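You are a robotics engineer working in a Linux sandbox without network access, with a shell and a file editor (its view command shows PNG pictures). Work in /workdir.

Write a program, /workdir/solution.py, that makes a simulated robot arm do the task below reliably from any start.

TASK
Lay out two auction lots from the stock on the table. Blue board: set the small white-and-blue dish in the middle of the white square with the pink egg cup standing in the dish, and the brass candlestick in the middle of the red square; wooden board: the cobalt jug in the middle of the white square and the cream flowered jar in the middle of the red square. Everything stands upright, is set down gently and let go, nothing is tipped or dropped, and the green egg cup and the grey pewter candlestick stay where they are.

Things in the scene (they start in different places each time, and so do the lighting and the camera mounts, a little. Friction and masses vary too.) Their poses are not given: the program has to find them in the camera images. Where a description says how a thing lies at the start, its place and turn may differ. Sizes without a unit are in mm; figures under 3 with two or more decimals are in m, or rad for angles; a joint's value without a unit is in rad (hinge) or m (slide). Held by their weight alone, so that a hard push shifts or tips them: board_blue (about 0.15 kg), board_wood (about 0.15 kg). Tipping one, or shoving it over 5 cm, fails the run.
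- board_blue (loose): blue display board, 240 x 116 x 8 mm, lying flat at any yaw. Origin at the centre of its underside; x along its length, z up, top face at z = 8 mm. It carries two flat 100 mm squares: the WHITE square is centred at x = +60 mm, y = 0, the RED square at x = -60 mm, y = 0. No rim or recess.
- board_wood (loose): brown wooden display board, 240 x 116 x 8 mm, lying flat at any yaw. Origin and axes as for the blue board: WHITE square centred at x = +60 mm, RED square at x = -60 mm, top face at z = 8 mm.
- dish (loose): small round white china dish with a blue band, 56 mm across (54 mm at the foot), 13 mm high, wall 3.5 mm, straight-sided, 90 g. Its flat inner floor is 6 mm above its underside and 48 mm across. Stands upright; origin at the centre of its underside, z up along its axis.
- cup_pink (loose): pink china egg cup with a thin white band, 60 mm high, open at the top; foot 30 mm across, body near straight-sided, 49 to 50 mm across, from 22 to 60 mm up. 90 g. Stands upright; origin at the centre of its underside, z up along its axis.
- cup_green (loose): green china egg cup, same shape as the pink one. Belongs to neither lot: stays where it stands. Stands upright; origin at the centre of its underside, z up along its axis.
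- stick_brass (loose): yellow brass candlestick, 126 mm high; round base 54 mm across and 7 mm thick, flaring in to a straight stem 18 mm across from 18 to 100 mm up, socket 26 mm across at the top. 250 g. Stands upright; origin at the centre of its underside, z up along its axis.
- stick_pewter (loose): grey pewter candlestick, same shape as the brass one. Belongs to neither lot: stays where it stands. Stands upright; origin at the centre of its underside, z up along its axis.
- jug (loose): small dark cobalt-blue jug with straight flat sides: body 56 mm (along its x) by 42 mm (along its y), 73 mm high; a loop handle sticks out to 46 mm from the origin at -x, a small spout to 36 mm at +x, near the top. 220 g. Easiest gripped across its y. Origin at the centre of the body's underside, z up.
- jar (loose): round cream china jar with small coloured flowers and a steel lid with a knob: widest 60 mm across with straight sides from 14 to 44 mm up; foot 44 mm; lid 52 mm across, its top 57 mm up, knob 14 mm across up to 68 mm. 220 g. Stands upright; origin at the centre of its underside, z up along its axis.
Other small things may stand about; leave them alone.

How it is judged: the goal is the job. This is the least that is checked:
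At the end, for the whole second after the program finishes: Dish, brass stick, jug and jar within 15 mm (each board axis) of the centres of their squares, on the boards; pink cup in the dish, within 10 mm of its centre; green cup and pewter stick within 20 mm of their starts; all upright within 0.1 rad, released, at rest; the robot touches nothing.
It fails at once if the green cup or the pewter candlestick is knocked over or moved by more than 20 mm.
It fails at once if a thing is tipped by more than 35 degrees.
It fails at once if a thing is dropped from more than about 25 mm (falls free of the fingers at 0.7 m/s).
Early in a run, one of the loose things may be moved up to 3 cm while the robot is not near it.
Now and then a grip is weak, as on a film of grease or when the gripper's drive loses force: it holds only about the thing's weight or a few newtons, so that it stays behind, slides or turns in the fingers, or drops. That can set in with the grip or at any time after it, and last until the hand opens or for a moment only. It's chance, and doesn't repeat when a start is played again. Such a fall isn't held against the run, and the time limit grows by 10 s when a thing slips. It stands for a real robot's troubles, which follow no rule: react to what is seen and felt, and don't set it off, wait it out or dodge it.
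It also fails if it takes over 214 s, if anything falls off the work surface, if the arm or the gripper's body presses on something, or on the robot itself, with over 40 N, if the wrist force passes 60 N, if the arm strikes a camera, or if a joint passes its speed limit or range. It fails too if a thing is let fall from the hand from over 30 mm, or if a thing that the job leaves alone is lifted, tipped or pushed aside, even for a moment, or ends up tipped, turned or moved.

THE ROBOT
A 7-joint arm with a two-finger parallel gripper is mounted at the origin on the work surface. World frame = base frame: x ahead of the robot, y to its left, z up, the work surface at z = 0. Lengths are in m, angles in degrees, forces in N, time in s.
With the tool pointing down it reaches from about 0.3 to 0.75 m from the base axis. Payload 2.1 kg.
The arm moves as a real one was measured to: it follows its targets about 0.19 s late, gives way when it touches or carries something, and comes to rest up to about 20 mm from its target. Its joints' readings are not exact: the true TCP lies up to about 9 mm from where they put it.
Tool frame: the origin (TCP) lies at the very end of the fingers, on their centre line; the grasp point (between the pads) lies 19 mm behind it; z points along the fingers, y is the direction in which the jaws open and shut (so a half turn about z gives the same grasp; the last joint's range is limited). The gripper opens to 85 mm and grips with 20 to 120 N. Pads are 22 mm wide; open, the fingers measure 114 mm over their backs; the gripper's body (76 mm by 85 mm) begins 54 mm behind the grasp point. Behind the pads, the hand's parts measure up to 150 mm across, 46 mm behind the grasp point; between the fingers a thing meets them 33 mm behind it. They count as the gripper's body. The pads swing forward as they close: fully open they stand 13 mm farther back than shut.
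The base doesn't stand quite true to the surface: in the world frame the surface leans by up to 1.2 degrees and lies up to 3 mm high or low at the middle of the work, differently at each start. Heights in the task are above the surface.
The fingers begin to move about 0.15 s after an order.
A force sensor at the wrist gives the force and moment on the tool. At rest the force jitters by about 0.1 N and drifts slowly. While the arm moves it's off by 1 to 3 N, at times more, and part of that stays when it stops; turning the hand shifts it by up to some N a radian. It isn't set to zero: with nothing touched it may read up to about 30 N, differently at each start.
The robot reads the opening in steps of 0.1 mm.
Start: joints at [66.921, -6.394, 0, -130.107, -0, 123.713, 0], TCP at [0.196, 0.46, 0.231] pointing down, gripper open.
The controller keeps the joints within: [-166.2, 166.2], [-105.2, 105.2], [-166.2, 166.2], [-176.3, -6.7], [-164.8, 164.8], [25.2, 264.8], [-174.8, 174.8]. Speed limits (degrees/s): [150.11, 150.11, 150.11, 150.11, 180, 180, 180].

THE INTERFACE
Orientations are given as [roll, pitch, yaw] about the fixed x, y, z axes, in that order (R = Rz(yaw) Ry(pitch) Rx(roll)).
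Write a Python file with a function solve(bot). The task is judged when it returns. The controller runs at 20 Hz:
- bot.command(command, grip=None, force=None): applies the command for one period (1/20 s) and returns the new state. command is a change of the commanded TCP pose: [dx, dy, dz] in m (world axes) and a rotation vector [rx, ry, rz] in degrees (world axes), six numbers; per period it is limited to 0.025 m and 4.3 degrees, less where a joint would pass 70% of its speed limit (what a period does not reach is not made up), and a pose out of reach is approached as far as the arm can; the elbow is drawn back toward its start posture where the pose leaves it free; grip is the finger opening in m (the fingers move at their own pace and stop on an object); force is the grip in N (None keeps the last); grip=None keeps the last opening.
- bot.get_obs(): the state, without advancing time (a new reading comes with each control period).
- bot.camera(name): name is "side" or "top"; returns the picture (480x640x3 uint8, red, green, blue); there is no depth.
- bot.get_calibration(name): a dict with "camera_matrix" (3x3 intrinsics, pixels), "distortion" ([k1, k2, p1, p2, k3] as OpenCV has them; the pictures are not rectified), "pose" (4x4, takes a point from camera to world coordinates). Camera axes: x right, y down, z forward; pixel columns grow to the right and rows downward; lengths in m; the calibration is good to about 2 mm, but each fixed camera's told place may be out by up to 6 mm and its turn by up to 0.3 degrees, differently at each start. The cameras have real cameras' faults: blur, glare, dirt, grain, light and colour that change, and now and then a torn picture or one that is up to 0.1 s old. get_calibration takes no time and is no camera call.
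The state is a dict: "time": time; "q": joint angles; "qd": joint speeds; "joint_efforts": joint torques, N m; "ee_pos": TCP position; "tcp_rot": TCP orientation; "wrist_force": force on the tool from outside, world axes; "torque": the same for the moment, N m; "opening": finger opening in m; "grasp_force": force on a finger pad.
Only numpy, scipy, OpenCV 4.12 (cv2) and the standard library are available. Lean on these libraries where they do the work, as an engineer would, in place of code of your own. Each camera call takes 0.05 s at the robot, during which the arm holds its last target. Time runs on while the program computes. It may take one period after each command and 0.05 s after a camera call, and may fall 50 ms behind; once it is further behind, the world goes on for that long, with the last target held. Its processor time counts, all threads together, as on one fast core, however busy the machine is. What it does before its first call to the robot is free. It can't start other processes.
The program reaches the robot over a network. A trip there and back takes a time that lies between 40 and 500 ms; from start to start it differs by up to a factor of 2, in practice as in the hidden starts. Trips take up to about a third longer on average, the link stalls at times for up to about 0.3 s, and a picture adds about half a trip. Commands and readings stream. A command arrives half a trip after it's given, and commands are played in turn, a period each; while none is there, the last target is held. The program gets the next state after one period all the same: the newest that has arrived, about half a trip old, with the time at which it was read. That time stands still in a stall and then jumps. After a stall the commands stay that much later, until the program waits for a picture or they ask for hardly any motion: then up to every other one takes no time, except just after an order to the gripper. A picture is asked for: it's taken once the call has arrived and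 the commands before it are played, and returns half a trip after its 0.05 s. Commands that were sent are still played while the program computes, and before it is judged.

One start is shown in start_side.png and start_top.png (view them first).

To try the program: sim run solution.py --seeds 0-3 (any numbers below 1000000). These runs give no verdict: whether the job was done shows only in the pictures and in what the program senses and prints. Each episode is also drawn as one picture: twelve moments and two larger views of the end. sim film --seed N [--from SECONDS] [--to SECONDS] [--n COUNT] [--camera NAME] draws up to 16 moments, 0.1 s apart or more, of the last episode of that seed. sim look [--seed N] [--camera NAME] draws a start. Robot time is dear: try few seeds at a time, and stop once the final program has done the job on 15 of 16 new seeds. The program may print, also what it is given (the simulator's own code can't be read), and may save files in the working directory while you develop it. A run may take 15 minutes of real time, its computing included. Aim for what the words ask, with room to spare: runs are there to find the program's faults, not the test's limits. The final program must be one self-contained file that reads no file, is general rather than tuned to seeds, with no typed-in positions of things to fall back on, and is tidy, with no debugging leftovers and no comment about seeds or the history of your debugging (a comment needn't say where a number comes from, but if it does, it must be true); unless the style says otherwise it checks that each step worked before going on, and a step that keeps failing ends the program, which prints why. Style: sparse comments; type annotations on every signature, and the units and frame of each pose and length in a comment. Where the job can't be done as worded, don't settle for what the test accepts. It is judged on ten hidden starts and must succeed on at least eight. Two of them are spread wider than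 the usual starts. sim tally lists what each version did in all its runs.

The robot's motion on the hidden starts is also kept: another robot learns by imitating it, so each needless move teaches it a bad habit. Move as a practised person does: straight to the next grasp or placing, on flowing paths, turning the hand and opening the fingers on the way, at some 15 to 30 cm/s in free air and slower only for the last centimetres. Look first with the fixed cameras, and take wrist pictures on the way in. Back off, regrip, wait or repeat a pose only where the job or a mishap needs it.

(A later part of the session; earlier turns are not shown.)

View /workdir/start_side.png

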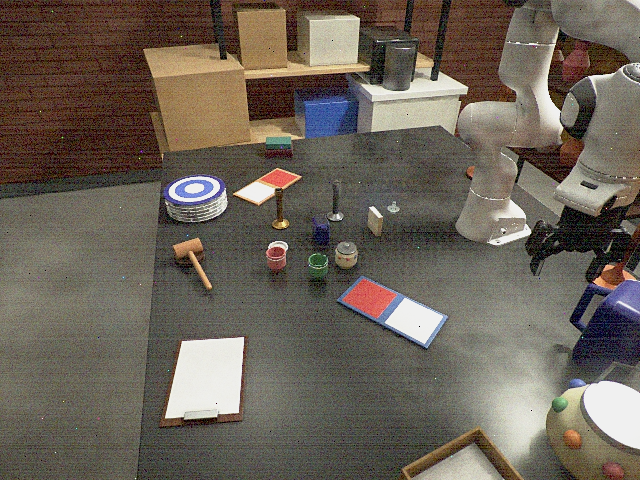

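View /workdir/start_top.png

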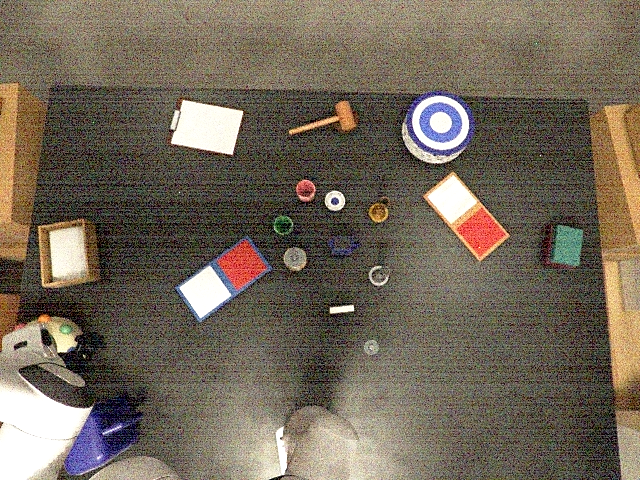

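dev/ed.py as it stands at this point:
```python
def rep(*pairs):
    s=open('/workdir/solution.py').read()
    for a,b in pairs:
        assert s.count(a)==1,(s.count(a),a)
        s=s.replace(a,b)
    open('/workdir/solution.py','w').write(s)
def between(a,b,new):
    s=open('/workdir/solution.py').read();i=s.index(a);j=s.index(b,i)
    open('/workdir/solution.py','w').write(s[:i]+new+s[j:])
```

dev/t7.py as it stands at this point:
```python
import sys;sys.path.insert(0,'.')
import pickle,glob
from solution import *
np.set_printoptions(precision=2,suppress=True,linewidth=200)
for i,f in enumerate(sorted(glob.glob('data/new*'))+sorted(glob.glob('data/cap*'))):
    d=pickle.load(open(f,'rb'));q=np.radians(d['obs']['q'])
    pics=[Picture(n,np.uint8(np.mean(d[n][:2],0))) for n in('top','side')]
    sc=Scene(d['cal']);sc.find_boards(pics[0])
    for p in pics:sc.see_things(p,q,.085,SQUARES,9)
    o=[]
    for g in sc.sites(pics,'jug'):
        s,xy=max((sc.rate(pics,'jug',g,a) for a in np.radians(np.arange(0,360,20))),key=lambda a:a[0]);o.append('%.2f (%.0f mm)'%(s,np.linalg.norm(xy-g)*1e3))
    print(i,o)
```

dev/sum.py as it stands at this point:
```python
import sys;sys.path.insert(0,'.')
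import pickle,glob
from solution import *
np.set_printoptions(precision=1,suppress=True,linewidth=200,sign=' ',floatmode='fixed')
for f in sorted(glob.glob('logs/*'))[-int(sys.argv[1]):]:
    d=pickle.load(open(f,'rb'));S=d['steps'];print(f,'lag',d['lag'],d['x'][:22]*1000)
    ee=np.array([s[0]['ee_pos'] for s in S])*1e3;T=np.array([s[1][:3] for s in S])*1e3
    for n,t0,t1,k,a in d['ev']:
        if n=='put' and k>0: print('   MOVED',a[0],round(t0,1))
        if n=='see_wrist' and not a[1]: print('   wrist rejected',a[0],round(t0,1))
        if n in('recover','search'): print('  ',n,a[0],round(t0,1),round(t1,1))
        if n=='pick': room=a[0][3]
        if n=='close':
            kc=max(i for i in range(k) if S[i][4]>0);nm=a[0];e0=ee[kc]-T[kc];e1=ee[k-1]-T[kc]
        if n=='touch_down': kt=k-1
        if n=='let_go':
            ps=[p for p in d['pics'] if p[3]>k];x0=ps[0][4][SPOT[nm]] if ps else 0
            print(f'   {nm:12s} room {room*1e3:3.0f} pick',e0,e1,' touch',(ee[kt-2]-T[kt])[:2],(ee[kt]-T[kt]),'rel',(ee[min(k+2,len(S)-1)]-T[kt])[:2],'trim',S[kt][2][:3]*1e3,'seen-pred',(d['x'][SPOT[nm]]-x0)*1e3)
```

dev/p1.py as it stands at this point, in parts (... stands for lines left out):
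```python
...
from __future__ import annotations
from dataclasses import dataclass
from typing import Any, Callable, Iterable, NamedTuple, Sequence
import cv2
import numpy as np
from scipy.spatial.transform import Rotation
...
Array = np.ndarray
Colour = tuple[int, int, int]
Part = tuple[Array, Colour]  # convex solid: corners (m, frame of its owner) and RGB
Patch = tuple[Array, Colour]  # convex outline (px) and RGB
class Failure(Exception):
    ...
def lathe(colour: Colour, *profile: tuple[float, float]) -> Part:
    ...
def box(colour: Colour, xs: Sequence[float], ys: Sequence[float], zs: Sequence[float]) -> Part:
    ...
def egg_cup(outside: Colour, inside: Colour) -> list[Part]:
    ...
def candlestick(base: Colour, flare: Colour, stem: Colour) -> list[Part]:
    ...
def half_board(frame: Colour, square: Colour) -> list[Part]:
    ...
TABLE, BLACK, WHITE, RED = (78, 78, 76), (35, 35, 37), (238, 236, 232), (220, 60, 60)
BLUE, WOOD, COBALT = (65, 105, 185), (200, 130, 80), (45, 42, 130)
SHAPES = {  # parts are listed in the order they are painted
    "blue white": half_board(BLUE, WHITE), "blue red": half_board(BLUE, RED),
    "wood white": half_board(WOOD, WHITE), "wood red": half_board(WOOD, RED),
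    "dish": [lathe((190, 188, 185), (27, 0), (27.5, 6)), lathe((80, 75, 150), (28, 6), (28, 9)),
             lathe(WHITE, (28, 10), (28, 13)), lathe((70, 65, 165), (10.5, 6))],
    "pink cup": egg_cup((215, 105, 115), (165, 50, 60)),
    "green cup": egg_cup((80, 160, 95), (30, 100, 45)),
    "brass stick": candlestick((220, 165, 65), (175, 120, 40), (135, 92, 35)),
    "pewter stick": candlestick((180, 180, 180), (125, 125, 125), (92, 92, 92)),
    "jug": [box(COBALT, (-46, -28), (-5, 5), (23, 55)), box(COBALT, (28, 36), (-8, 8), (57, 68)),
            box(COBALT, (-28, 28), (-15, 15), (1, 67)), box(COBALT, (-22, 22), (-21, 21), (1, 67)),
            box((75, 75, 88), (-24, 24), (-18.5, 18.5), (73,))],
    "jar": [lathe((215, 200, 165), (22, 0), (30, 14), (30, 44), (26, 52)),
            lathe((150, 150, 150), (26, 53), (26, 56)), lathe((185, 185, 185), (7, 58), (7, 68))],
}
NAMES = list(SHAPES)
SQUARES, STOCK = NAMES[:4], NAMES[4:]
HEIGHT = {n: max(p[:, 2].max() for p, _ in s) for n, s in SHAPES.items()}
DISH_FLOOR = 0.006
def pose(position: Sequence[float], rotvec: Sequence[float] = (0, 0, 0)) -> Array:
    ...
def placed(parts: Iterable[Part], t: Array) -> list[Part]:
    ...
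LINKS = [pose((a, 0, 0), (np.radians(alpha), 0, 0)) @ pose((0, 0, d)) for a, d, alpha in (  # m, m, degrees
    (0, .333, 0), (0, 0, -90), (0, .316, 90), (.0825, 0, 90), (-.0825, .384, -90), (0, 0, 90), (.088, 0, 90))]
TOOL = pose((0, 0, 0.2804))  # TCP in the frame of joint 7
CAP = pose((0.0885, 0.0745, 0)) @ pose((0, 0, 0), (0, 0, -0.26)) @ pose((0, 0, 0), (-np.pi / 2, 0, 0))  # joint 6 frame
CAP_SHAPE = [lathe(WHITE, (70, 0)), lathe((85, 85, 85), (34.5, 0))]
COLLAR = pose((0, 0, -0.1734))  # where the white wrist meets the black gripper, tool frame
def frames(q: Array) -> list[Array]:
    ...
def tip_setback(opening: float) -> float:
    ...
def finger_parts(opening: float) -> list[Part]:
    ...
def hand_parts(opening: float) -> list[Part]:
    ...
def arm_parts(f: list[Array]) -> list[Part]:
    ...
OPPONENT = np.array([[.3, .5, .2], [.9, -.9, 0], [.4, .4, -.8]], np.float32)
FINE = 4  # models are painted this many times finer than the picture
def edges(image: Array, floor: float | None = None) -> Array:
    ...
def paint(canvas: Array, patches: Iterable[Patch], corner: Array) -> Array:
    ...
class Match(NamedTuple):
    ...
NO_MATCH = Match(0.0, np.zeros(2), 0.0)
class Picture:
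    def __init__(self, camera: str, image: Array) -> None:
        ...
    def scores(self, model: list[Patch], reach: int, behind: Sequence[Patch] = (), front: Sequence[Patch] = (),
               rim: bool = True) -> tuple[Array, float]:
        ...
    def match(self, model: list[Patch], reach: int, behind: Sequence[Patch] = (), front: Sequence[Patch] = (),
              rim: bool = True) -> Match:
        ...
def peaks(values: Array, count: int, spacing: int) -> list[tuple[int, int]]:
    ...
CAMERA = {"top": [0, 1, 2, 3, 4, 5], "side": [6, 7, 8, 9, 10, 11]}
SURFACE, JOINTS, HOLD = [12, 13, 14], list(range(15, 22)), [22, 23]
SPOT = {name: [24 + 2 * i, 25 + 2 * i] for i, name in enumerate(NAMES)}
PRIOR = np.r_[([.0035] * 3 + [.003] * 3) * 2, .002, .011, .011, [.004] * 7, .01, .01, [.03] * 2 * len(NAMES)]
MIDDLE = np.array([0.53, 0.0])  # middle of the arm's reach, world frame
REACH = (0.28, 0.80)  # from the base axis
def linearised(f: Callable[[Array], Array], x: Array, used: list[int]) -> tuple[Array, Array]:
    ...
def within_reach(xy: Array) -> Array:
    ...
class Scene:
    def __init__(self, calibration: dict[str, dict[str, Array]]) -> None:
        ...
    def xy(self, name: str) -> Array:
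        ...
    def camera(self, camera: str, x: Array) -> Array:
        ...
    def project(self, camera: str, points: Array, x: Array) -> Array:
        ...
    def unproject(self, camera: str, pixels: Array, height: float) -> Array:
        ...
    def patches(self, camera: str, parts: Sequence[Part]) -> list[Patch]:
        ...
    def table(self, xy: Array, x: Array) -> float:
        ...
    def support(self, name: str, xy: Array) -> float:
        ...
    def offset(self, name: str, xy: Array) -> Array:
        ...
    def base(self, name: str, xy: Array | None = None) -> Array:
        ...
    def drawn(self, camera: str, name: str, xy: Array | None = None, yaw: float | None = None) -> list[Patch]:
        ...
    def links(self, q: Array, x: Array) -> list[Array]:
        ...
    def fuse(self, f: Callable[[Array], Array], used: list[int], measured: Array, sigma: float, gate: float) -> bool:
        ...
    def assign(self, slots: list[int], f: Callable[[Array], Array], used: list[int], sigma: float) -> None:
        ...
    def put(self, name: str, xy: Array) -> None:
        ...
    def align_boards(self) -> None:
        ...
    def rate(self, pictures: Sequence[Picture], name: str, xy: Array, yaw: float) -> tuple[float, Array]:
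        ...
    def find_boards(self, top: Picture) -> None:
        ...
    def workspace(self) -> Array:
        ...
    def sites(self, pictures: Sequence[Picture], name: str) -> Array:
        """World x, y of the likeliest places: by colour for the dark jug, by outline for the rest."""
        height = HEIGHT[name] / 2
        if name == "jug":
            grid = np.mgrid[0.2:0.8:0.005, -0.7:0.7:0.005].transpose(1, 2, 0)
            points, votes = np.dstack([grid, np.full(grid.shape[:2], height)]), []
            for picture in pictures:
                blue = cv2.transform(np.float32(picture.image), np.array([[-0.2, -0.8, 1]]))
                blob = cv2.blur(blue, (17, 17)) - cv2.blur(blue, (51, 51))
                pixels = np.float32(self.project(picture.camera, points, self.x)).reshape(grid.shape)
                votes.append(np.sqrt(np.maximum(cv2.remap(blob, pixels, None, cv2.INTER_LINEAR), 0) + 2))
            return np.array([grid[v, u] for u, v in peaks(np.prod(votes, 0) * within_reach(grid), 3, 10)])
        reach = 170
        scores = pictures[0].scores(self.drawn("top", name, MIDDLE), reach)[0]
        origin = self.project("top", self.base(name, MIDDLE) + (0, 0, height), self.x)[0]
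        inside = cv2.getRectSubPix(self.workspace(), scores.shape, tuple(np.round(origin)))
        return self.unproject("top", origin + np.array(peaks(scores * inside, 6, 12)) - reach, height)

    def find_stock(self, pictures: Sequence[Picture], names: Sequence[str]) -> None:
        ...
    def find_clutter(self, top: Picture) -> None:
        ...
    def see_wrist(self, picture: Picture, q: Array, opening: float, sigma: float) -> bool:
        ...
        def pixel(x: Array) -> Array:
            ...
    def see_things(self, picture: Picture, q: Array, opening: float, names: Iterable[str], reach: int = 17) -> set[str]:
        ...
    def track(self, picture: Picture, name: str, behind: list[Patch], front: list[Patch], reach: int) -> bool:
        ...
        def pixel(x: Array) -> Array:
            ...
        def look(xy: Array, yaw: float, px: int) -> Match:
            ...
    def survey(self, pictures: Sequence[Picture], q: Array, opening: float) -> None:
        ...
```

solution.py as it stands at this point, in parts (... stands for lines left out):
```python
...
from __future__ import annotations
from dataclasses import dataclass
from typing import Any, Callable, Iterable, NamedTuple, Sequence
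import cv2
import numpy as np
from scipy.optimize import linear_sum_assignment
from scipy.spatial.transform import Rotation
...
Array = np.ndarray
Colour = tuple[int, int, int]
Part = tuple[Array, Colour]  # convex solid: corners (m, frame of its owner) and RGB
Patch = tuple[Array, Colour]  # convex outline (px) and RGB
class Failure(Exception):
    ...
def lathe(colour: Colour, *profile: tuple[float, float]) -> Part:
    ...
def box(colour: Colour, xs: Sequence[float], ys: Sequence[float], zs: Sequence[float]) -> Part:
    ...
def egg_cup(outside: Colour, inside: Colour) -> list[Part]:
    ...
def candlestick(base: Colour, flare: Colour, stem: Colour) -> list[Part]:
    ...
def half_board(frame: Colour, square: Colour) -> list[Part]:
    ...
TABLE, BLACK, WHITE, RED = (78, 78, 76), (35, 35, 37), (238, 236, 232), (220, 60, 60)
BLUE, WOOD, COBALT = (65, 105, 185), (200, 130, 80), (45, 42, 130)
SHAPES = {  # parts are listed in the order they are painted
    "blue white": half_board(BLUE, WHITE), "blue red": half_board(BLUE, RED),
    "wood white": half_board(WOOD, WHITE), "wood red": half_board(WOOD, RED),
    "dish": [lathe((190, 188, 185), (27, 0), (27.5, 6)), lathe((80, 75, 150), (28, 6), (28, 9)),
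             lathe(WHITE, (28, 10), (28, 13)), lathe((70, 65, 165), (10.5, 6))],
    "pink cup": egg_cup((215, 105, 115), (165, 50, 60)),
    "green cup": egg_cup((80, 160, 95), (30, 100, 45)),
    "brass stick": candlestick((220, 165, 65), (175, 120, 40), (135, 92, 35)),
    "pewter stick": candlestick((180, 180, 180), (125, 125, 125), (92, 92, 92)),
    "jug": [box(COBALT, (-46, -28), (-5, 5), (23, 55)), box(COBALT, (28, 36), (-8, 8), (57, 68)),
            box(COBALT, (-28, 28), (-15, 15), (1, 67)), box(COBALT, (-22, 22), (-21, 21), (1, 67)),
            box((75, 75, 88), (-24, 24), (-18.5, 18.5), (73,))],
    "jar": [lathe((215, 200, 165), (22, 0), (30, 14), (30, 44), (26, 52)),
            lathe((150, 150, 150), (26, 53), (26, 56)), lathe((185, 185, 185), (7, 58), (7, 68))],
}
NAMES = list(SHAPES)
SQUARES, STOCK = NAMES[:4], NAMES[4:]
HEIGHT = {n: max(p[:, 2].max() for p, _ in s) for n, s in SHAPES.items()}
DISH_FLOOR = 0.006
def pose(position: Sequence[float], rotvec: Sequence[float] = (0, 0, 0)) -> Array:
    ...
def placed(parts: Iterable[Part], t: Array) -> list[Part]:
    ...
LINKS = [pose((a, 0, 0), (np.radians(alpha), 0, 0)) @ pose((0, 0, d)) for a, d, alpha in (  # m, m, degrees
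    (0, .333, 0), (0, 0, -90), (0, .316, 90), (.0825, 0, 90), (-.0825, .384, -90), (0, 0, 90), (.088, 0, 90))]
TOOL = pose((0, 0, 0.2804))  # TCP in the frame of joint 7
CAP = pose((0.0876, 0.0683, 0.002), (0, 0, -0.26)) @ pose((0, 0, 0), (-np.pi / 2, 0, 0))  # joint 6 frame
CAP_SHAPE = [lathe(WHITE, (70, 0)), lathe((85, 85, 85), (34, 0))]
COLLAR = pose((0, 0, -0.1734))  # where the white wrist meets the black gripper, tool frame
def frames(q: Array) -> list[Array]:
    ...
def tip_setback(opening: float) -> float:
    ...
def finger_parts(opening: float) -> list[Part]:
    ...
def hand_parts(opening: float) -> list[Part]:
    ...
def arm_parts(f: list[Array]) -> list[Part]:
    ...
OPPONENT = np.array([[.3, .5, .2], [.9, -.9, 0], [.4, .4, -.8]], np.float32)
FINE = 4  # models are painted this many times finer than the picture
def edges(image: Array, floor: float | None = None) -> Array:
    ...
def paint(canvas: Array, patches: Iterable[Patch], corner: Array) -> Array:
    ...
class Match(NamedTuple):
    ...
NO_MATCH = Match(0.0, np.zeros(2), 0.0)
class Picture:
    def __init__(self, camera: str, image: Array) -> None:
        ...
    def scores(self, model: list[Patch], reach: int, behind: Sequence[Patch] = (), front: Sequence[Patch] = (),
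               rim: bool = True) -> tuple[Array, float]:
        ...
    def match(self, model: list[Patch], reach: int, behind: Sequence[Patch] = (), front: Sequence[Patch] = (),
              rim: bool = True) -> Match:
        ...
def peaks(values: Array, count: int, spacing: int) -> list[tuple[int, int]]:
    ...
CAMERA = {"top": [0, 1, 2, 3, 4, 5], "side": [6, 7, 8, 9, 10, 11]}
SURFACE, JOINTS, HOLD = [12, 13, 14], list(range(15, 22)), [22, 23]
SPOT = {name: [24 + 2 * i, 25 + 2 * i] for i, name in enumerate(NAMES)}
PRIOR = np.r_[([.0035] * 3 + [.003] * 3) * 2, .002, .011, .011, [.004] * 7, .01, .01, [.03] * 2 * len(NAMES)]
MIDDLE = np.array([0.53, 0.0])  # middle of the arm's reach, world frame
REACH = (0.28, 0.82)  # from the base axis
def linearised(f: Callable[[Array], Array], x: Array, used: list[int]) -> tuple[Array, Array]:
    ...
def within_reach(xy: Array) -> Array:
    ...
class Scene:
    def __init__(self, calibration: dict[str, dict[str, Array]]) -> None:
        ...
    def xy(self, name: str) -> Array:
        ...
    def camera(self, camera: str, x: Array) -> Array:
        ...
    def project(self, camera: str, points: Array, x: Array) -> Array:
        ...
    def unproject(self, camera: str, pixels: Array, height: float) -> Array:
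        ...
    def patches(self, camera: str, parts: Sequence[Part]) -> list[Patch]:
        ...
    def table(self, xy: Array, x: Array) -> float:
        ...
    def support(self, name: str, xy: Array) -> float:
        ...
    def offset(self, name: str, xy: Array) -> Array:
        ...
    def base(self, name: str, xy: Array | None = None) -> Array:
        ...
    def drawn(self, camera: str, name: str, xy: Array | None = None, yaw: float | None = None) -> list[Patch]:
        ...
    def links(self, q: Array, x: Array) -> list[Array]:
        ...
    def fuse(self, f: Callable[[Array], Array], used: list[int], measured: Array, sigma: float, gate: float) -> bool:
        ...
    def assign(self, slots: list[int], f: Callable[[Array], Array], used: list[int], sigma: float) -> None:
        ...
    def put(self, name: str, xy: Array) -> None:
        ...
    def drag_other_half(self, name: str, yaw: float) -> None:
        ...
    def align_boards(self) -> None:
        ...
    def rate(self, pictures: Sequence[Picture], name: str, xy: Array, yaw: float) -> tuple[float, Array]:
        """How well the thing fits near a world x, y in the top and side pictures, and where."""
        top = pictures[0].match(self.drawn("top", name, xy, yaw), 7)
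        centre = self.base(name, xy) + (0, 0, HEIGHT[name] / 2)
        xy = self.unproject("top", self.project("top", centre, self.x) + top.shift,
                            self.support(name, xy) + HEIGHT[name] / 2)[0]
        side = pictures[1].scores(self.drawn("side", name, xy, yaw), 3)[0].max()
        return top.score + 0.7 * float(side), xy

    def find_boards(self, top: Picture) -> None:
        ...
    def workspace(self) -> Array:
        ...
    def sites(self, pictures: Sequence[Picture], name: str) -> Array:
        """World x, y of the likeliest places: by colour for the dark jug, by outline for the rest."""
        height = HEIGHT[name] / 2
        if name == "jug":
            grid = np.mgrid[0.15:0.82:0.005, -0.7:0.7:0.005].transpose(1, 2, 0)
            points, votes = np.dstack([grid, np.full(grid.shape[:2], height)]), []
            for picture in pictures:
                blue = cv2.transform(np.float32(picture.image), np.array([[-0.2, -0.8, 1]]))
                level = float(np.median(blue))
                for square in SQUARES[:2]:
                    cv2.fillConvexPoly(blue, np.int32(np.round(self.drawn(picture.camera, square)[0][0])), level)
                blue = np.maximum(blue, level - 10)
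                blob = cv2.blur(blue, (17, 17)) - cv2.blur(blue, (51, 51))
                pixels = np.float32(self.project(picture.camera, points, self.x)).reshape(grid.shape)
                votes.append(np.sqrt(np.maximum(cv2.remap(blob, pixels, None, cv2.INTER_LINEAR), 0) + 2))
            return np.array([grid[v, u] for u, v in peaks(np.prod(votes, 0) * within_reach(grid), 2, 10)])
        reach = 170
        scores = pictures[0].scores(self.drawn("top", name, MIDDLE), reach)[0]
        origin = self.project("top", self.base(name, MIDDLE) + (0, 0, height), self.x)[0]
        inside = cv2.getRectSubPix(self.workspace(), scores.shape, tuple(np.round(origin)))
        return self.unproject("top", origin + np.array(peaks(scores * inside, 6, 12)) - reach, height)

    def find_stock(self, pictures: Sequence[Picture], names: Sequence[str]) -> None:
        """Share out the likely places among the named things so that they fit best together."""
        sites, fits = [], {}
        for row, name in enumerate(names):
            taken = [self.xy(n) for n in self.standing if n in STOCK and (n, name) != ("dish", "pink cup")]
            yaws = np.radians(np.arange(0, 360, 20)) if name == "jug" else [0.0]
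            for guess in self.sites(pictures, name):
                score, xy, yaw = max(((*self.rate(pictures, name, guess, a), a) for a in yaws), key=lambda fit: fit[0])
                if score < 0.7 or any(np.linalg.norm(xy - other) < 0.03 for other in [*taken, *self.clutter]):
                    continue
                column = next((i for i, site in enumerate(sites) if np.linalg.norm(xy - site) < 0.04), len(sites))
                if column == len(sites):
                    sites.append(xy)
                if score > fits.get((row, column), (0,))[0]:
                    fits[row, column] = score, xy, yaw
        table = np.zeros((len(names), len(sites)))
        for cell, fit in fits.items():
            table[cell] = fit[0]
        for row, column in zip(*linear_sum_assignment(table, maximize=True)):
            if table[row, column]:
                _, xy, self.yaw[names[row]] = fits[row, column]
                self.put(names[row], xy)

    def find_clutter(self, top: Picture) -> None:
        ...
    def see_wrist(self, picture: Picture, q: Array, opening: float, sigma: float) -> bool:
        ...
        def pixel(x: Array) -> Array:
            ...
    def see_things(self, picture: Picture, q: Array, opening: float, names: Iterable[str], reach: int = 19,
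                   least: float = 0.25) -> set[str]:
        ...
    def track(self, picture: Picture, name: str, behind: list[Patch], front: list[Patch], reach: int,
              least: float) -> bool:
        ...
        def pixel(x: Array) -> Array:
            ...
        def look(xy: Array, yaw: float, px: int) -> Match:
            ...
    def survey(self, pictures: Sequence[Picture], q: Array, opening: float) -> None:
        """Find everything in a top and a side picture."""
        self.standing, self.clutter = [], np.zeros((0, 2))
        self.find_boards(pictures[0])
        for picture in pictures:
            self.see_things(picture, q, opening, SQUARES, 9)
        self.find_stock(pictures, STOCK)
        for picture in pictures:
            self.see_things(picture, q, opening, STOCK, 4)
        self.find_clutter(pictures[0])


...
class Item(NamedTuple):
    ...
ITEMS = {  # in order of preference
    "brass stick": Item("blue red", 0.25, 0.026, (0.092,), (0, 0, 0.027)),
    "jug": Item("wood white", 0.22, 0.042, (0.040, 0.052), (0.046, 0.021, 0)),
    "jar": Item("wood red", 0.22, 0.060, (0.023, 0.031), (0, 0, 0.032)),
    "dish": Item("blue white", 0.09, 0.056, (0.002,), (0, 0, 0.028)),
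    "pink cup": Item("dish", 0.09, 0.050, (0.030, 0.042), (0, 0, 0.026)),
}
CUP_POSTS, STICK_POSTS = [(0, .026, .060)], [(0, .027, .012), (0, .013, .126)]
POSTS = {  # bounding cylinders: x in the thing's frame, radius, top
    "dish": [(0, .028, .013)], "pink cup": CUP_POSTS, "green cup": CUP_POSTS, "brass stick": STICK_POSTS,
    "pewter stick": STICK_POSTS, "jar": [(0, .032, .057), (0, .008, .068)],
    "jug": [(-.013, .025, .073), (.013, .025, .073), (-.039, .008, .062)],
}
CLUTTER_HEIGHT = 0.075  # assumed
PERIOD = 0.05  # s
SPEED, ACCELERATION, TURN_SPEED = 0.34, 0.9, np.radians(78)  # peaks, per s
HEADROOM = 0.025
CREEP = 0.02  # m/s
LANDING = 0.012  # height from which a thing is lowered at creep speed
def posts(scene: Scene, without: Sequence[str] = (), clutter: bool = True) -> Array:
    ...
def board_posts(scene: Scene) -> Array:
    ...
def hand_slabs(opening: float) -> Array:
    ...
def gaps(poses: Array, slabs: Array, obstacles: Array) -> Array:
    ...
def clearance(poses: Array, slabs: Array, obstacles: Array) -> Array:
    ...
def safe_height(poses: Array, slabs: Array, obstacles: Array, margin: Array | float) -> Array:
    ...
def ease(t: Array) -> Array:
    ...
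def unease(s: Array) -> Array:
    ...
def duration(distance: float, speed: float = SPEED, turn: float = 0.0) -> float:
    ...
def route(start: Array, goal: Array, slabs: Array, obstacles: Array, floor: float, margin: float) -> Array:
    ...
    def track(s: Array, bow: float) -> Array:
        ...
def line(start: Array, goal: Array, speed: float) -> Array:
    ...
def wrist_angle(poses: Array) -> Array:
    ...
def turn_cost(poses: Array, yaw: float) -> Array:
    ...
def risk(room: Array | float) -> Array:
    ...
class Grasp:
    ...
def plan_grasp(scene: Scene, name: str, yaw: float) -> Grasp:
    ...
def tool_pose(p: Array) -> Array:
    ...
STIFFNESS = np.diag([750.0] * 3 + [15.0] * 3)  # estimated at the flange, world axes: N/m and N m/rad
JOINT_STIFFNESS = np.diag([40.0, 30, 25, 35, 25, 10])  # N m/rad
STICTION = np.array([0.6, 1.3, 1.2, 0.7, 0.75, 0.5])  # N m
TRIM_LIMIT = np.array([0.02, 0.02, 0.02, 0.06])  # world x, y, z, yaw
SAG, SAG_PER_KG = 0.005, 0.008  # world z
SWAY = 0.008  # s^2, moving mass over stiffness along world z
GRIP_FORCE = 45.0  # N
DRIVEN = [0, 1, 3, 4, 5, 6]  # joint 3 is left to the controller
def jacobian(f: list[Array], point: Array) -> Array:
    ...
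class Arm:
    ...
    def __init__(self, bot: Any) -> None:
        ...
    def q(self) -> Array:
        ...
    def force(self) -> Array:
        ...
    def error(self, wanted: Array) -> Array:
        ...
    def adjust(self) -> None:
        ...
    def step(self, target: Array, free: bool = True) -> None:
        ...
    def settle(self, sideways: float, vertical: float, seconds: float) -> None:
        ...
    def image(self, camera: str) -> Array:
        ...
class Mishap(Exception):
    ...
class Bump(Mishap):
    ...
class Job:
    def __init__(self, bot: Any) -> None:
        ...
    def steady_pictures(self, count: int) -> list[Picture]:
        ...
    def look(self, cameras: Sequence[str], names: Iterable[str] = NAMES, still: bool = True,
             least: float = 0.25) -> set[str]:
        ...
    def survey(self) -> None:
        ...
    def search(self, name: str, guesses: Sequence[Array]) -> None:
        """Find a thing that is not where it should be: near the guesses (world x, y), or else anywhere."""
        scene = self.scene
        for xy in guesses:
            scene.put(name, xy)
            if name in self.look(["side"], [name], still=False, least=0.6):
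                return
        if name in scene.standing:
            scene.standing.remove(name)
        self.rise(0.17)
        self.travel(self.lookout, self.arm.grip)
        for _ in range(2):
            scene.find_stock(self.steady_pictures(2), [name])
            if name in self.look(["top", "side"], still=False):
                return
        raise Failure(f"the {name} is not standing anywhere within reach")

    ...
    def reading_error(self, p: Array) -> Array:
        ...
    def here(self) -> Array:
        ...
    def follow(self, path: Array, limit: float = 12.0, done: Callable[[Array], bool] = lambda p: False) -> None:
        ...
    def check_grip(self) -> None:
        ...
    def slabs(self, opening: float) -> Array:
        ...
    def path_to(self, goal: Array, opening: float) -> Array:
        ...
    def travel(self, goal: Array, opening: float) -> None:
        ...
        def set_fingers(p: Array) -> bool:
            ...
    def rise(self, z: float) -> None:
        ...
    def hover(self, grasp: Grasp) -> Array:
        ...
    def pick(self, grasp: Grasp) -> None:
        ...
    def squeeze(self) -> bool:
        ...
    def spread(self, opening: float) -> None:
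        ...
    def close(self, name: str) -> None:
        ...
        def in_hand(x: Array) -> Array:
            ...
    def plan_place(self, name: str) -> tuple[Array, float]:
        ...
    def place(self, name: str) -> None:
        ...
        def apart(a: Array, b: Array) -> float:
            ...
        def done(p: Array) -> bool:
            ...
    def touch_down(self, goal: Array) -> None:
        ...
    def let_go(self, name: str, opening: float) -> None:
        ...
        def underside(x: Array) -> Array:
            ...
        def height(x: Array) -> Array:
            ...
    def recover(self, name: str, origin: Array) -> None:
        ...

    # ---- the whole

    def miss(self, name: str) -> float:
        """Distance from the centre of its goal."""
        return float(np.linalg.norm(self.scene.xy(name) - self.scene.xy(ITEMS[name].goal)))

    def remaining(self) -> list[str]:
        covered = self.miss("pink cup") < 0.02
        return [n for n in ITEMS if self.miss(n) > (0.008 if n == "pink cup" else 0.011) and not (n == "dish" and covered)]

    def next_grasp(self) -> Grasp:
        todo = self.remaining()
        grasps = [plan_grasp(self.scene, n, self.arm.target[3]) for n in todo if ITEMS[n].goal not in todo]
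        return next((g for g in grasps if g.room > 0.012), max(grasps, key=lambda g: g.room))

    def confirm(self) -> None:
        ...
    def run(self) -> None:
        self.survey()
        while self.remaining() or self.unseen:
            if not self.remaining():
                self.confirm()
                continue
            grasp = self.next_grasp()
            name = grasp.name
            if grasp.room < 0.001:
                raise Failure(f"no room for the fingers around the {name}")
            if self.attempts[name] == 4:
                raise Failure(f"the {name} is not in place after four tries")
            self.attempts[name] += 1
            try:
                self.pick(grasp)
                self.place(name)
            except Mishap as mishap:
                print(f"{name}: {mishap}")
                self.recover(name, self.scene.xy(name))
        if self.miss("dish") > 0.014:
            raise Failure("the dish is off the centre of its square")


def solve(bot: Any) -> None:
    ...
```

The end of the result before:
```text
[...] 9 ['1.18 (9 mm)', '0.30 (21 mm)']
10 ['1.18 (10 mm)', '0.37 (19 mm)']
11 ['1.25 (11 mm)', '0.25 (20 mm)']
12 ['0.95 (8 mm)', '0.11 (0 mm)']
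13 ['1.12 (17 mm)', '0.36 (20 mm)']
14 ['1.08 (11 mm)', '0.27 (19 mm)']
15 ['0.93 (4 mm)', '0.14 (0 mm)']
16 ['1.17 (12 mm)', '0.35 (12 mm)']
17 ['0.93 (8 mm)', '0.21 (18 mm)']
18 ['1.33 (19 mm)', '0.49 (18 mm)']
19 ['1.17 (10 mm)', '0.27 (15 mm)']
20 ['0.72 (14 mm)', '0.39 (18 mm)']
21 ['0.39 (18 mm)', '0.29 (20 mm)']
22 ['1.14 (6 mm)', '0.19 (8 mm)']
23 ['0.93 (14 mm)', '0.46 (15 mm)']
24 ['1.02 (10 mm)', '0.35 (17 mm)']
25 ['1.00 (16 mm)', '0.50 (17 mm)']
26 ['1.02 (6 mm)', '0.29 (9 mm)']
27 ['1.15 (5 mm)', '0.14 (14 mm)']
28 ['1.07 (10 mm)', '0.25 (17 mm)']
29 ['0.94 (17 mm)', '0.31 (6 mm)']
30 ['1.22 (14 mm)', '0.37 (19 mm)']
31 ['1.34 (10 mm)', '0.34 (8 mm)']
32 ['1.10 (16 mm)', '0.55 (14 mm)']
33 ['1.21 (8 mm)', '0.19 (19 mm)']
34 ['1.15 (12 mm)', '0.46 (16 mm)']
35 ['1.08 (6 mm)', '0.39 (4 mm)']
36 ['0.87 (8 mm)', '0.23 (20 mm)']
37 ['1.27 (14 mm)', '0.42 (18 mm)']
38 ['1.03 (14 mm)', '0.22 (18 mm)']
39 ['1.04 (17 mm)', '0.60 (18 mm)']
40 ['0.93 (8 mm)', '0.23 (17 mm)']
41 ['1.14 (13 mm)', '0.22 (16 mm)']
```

```bash
cd /workdir; python3 - <<'E'
import sys;sys.path.insert(0,'dev')
from ed import *
rep(('self.drawn("top", name, xy, yaw), 7)','self.drawn("top", name, xy, yaw), 13 if name == "jug" else 7)'),
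("within_reach(grid), 2, 10)","within_reach(grid), 3, 10)"),
("if score < 0.7 or","if score < least or"),("names: Sequence[str]) -> None:\n        \"\"\"Share","names: Sequence[str], least: float) -> None:\n        \"\"\"Share"),
("self.find_stock(pictures, STOCK)","self.find_stock(pictures, STOCK, 0.5)"),("self.steady_pictures(2), [name])","self.steady_pictures(2), [name], 0.7)"))
between("    def remaining(","    def next_grasp(",'''    def in_place(self, name: str) -> bool:
        if name == "pink cup":
            return self.miss(name) < 0.0085
        return max(abs(self.scene.offset(ITEMS[name].goal, self.scene.xy(name)))) < 0.0115

    def remaining(self) -> list[str]:
        covered = self.miss("pink cup") < 0.02
        return [n for n in ITEMS if not self.in_place(n) and not (n == "dish" and covered)]

''')
rep(('if self.miss("dish") > 0.014:','if not self.in_place("dish"):'))
E
python3 dev/t7.py | cut -c1-80 | awk 'NR>19&&NR<25||NR==4||NR==19||NR==40'
cat > dev/inject.py <<'E'

# ======== dev: fault injection to exercise the recovery paths
_cmd=_Bot.command
def _inj(s,c,grip=None,force=None):
    st=s.__dict__.setdefault('st',dict(done=set(),n=0,last=None,open=0));j=s.job;h=j.held
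    st['n']=st['n']+1 if h and h==st['last'] else 0;st['last']=h
    z=j.arm.obs['ee_pos'][2]
    if h and h not in st['done']:
        g=j.scene.xy(ITEMS[h].goal);d=np.linalg.norm(j.arm.target[:2]-g)
        if h=='brass stick' and st['n']==3: st['weak']=h;st['done'].add(h)
        if h=='jug' and st['n']==22: st['weak']=h;st['done'].add(h)
        if h=='jar' and st['n']==16: st['open']=5;st['done'].add(h)
        if h=='dish' and st['n']>12 and d<.12: st['open']=5;st['done'].add(h)
        if h=='pink cup' and st['n']==2: st['open']=9;st['done'].add(h)
    if st['open']: st['open']-=1;grip=.075;st['fake']=True
    o=dict(_cmd(s,c,grip,force))
    if not h: st['weak']=None
    if h and st.get('weak')==h: o['grasp_force']=12.
    return o
_Bot.command=_inj
E
cat solution.py dev/tail.py dev/inject.py > dev/faulty.py; sim run dev/faulty.py --seeds 122-125; python3 dev/sum.py 4 | cut -c1-150
```

```text
3 ['1.25 (18 mm)', '0.86 (35 mm)', '0.31 (23 mm)']
18 ['1.33 (19 mm)', '1.32 (36 mm)', '0.42 (33 mm)']
19 ['1.17 (10 mm)', '0.27 (15 mm)', '0.47 (37 mm)']
20 ['0.72 (14 mm)', '0.39 (18 mm)', '0.20 (30 mm)']
21 ['0.85 (21 mm)', '0.84 (32 mm)', '0.29 (12 mm)']
22 ['1.14 (6 mm)', '0.18 (29 mm)', '0.36 (15 mm)']
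23 ['0.93 (14 mm)', '0.43 (33 mm)', '0.28 (30 mm)']
39 ['1.04 (17 mm)', '0.95 (33 mm)', '0.25 (17 mm)']
seed 122: ran (98.62 s, 2.98 s of it while the program computed)
  peaks (forces smoothed over 0.04 s; joint_speed as a share of its limit): {'wrist_N': 11.55, 'joint_speed': 0.25}
  printed:
    brass stick: the grip weakened, setting it back down
    jar: it slipped out of the fingers
    jar: bad grip, 0 mm at 0 N
    jar: bad grip, 0 mm at 0 N
    jar: bad grip, 68 mm at 50 N
    Stopped: the jar is not in place after four tries
    log /workdir/logs/1799222555_83459.pkl
seed 123: ran (78.7 s, 2.58 s of it while the program computed)
  peaks (forces smoothed over 0.04 s; joint_speed as a share of its limit): {'wrist_N': 8.64, 'joint_speed': 0.34}
  printed:
    brass stick: the grip weakened, setting it back down
    jar: it slipped out of the fingers
    dish: it slipped out of the fingers
    pink cup: it slipped out of the fingers
    Done; mm off centre: brass stick 6, jug 1, jar 1, dish 4, pink cup 5
    log /workdir/logs/1799222542_8503.pkl
seed 124: ran (78.23 s, 3.02 s of it while the program computed)
  peaks (forces smoothed over 0.04 s; joint_speed as a share of its limit): {'wrist_N': 8.32, 'joint_speed': 0.27}
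  printed:
    brass stick: the grip weakened, setting it back down
    jar: it slipped out of the fingers
    jar: bad grip, 67 mm at 51 N
    jar: bad grip, 67 mm at 51 N
    jar: bad grip, 67 mm at 52 N
    Stopped: the jar is not in place after four tries
    log /workdir/logs/1799222539_68696.pkl
seed 125: ran (63.82 s, 1.95 s of it while the program computed)
  peaks (forces smoothed over 0.04 s; joint_speed as a share of its limit): {'wrist_N': 9.91, 'joint_speed': 0.33}
  printed:
    brass stick: the grip weakened, setting it back down
    jar: it slipped out of the fingers
    dish: it slipped out of the fingers
    Stopped: no room for the fingers around the dish
    log /workdir/logs/1799222503_8901.pkl
seed 122 drawn, picture: /workdir/pics/film_64_122.png
seed 123 drawn, picture: /workdir/pics/film_64_123.png
seed 124 drawn, picture: /workdir/pics/film_64_124.png
seed 125 drawn, picture: /workdir/pics/film_64_125.png
4 run
logs/1799222503_8901.pkl lag 7 [ 1.2 -0.1  5.6  1.2 -3.3  2.5 -1.2  1.3  2.0  0.6 -1.3 -1.6  1.3 10.8  2.5  2.5  0.8  4.2 -1.6  4.7 -2.2 -0.0]
   MOVED brass stick 7.1
   brass stick  room  51 pick [ 1.2  1.0  4.0] [ 1.1 -1.0  0.3]  touch [-0.7  0.9] [-0.6  0.8 11.1] rel [ 0.2  1.3] trim [-1.0 -1.8 -0.1] seen-pred [-
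   brass stick  room  65 pick [-0.6  2.4  3.2] [ 0.2  0.7  0.9]  touch [ 2.0 -3.6] [ 2.3 -3.5 10.7] rel [ 2.7 -2.6] trim [ 0.5  1.2  0.0] seen-pred [-
   jug          room  49 pick [-2.0  0.8  4.0] [-0.7  0.8  0.7]  touch [-0.1  1.2] [  0.3   0.7  10.8] rel [ 1.3  0.5] trim [ 1.3 -1.2 -0.0] seen-pred
   MOVED jar 38.1
   search jar 38.1 38.4
   recover jar 36.5 38.4
   jar          room  60 pick [-2.4  0.7 -1.1] [-1.0 -0.9  0.5]  touch [-0.1  1.5] [  0.7   1.2  10.9] rel [ 2.4  0.1] trim [ 1.0 -0.5 -0.1] seen-pred
   MOVED dish 56.4
   MOVED dish 56.7
   MOVED dish 61.5
   search dish 56.4 62.2
   recover dish 54.9 62.2
logs/1799222539_68696.pkl lag 8 [  1.3   7.8   0.7  -3.3  -2.0  -2.3  -4.7  -0.4   0.7   1.7  -1.3   1.4   0.4 -19.3   5.7   2.6  -0.1   3.8   0.3   2
   MOVED blue white 6.4
   MOVED blue red 6.4
   brass stick  room  39 pick [-1.1 -0.5  4.9] [ 0.0 -0.1  0.0]  touch [ 0.3  1.9] [  0.3   1.9  14.2] rel [ 0.2  1.3] trim [-0.2 -0.6 -0.9] seen-pred
   brass stick  room  36 pick [-1.1  2.0  1.3] [ 0.1  0.2  0.9]  touch [-3.9  5.2] [-1.9  4.3  6.1] rel [ 1.9  2.8] trim [ 5.7 -3.2  0.0] seen-pred [ 
   jug          room  36 pick [-2.1 -0.4 -0.2] [ 2.0 -0.8  2.3]  touch [ 1.5 -2.9] [ 1.6 -2.8 10.9] rel [ 2.5 -1.5] trim [ 0.3  1.5 -0.0] seen-pred [-
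   MOVED jar 36.5
   MOVED jar 36.9
   MOVED jar 40.4
   search jar 36.5 41.1
   recover jar 35.0 41.1
   MOVED jar 47.7
   MOVED jar 52.1
   search jar 47.7 52.8
   recover jar 46.3 52.8
   MOVED jar 59.6
   MOVED jar 63.9
   search jar 59.6 64.6
   recover jar 58.2 64.6
   MOVED jar 71.5
   MOVED jar 76.0
   search jar 71.5 76.6
   recover jar 70.0 76.6
logs/1799222542_8503.pkl lag 6 [ 4.8  3.6  3.8 -1.0 -0.4  2.9  1.5  5.0 -3.3  1.8 -0.8 -0.6  1.7 -8.7  8.9  0.7  1.3  5.2  1.2  4.2 -0.9  0.0]
   MOVED jar 9.2
   brass stick  room  28 pick [-1.3  1.1  4.0] [-0.4  0.7  0.7]  touch [-1.2  1.4] [-0.9  1.5  9.7] rel [-0.4  2.7] trim [ 1.6  0.5 -1.2] seen-pred [ 
   brass stick  room  29 pick [-1.4  1.5  2.8] [-0.5  0.8 -0.3]  touch [ 1.0  1.3] [ 1.7  1.3  8.8] rel [ 2.7  1.7] trim [ 1.7 -0.6 -0.0] seen-pred [ 
   jug          room  39 pick [-2.3 -0.7 -0.8] [-1.4  0.3 -1.3]  touch [ 0.1 -2.3] [ 0.4 -2.2  8.4] rel [ 2.5 -1.7] trim [ 2.2  1.7 -0.0] seen-pred [-
   MOVED jar 30.2
   MOVED jar 30.5
   MOVED jar 34.6
   search jar 30.2 35.2
   recover jar 29.4 35.2
   jar          room  49 pick [-2.2  0.5  4.5] [-0.9 -0.1  1.6]  touch [-1.0 -1.1] [-0.9 -1.2  7.8] rel [-0.0 -1.0] trim [ 2.2  0.4 -0.2] seen-pred [ 
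   MOVED dish 53.4
   MOVED dish 53.7
   search dish 53.4 53.9
   recover dish 52.0 53.9
   dish         room   4 pick [ 1.3  0.6  2.4] [ 1.9  0.1  1.6]  touch [-1.1  1.0] [-0.8  0.8 12.9] rel [ 0.8  0.2] trim [-1.2 -0.5 -1.0] seen-pred [ 
   MOVED pink cup 67.2
   search pink cup 67.2 67.5
   recover pink cup 66.5 67.5
   pink cup     room  39 pick [-2.2 -0.2  0.9] [ 2.2 -0.8  3.6]  touch [ 1.2  0.3] [  1.2   0.2  14.0] rel [ 2.4  0.1] trim [-0.1  0.0 -0.2] seen-pred
logs/1799222555_83459.pkl lag 8 [ 1.2  0.2  3.3  4.0 -2.4  1.4 -1.0  2.9 -0.4 -2.9  1.1 -2.4 -0.0  7.0 -9.4  0.6  3.2  2.7 -1.0  2.7 -1.1 -0.0]
   MOVED wood white 7.1
   MOVED wood red 7.1
   brass stick  room  32 pick [ 1.7 -0.3  4.3] [ 2.5  0.1  0.7]  touch [ 0.5  0.8] [ 0.3  1.2  9.6] rel [ 1.9  1.5] trim [ 0.8  0.6  0.4] seen-pred [-
   brass stick  room  32 pick [-0.6  0.8  2.3] [ 0.2 -0.5 -0.8]  touch [ 1.9 -3.4] [ 2.4 -2.8 11.6] rel [ 2.9 -1.3] trim [ 0.5  1.7  0.0] seen-pred [-
   jug          room  31 pick [-1.6  1.2  4.4] [-0.8  0.3 -0.1]  touch [ 0.1  1.0] [  0.4   1.0  10.8] rel [ 2.0  0.4] trim [ 0.6 -0.0 -0.0] seen-pred
   MOVED jar 37.4
   MOVED jar 37.8
   MOVED jar 44.7
   MOVED jar 45.5
   search jar 37.4 45.5
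   recover jar 35.7 45.5
   MOVED jar 55.4
   MOVED jar 62.5
   MOVED jar 63.3
   search jar 55.4 63.3
   recover jar 53.5 63.3
   MOVED jar 73.2
   MOVED jar 80.4
   search jar 73.2 81.1
   recover jar 71.2 81.1
   MOVED jar 89.3
   MOVED jar 96.1
   MOVED jar 97.0
   search jar 89.3 97.0
   recover jar 87.9 97.0
```

View /workdir/pics/film_64_122.png

View /workdir/pics/film_64_124.png

View /workdir/pics/film_64_125.png

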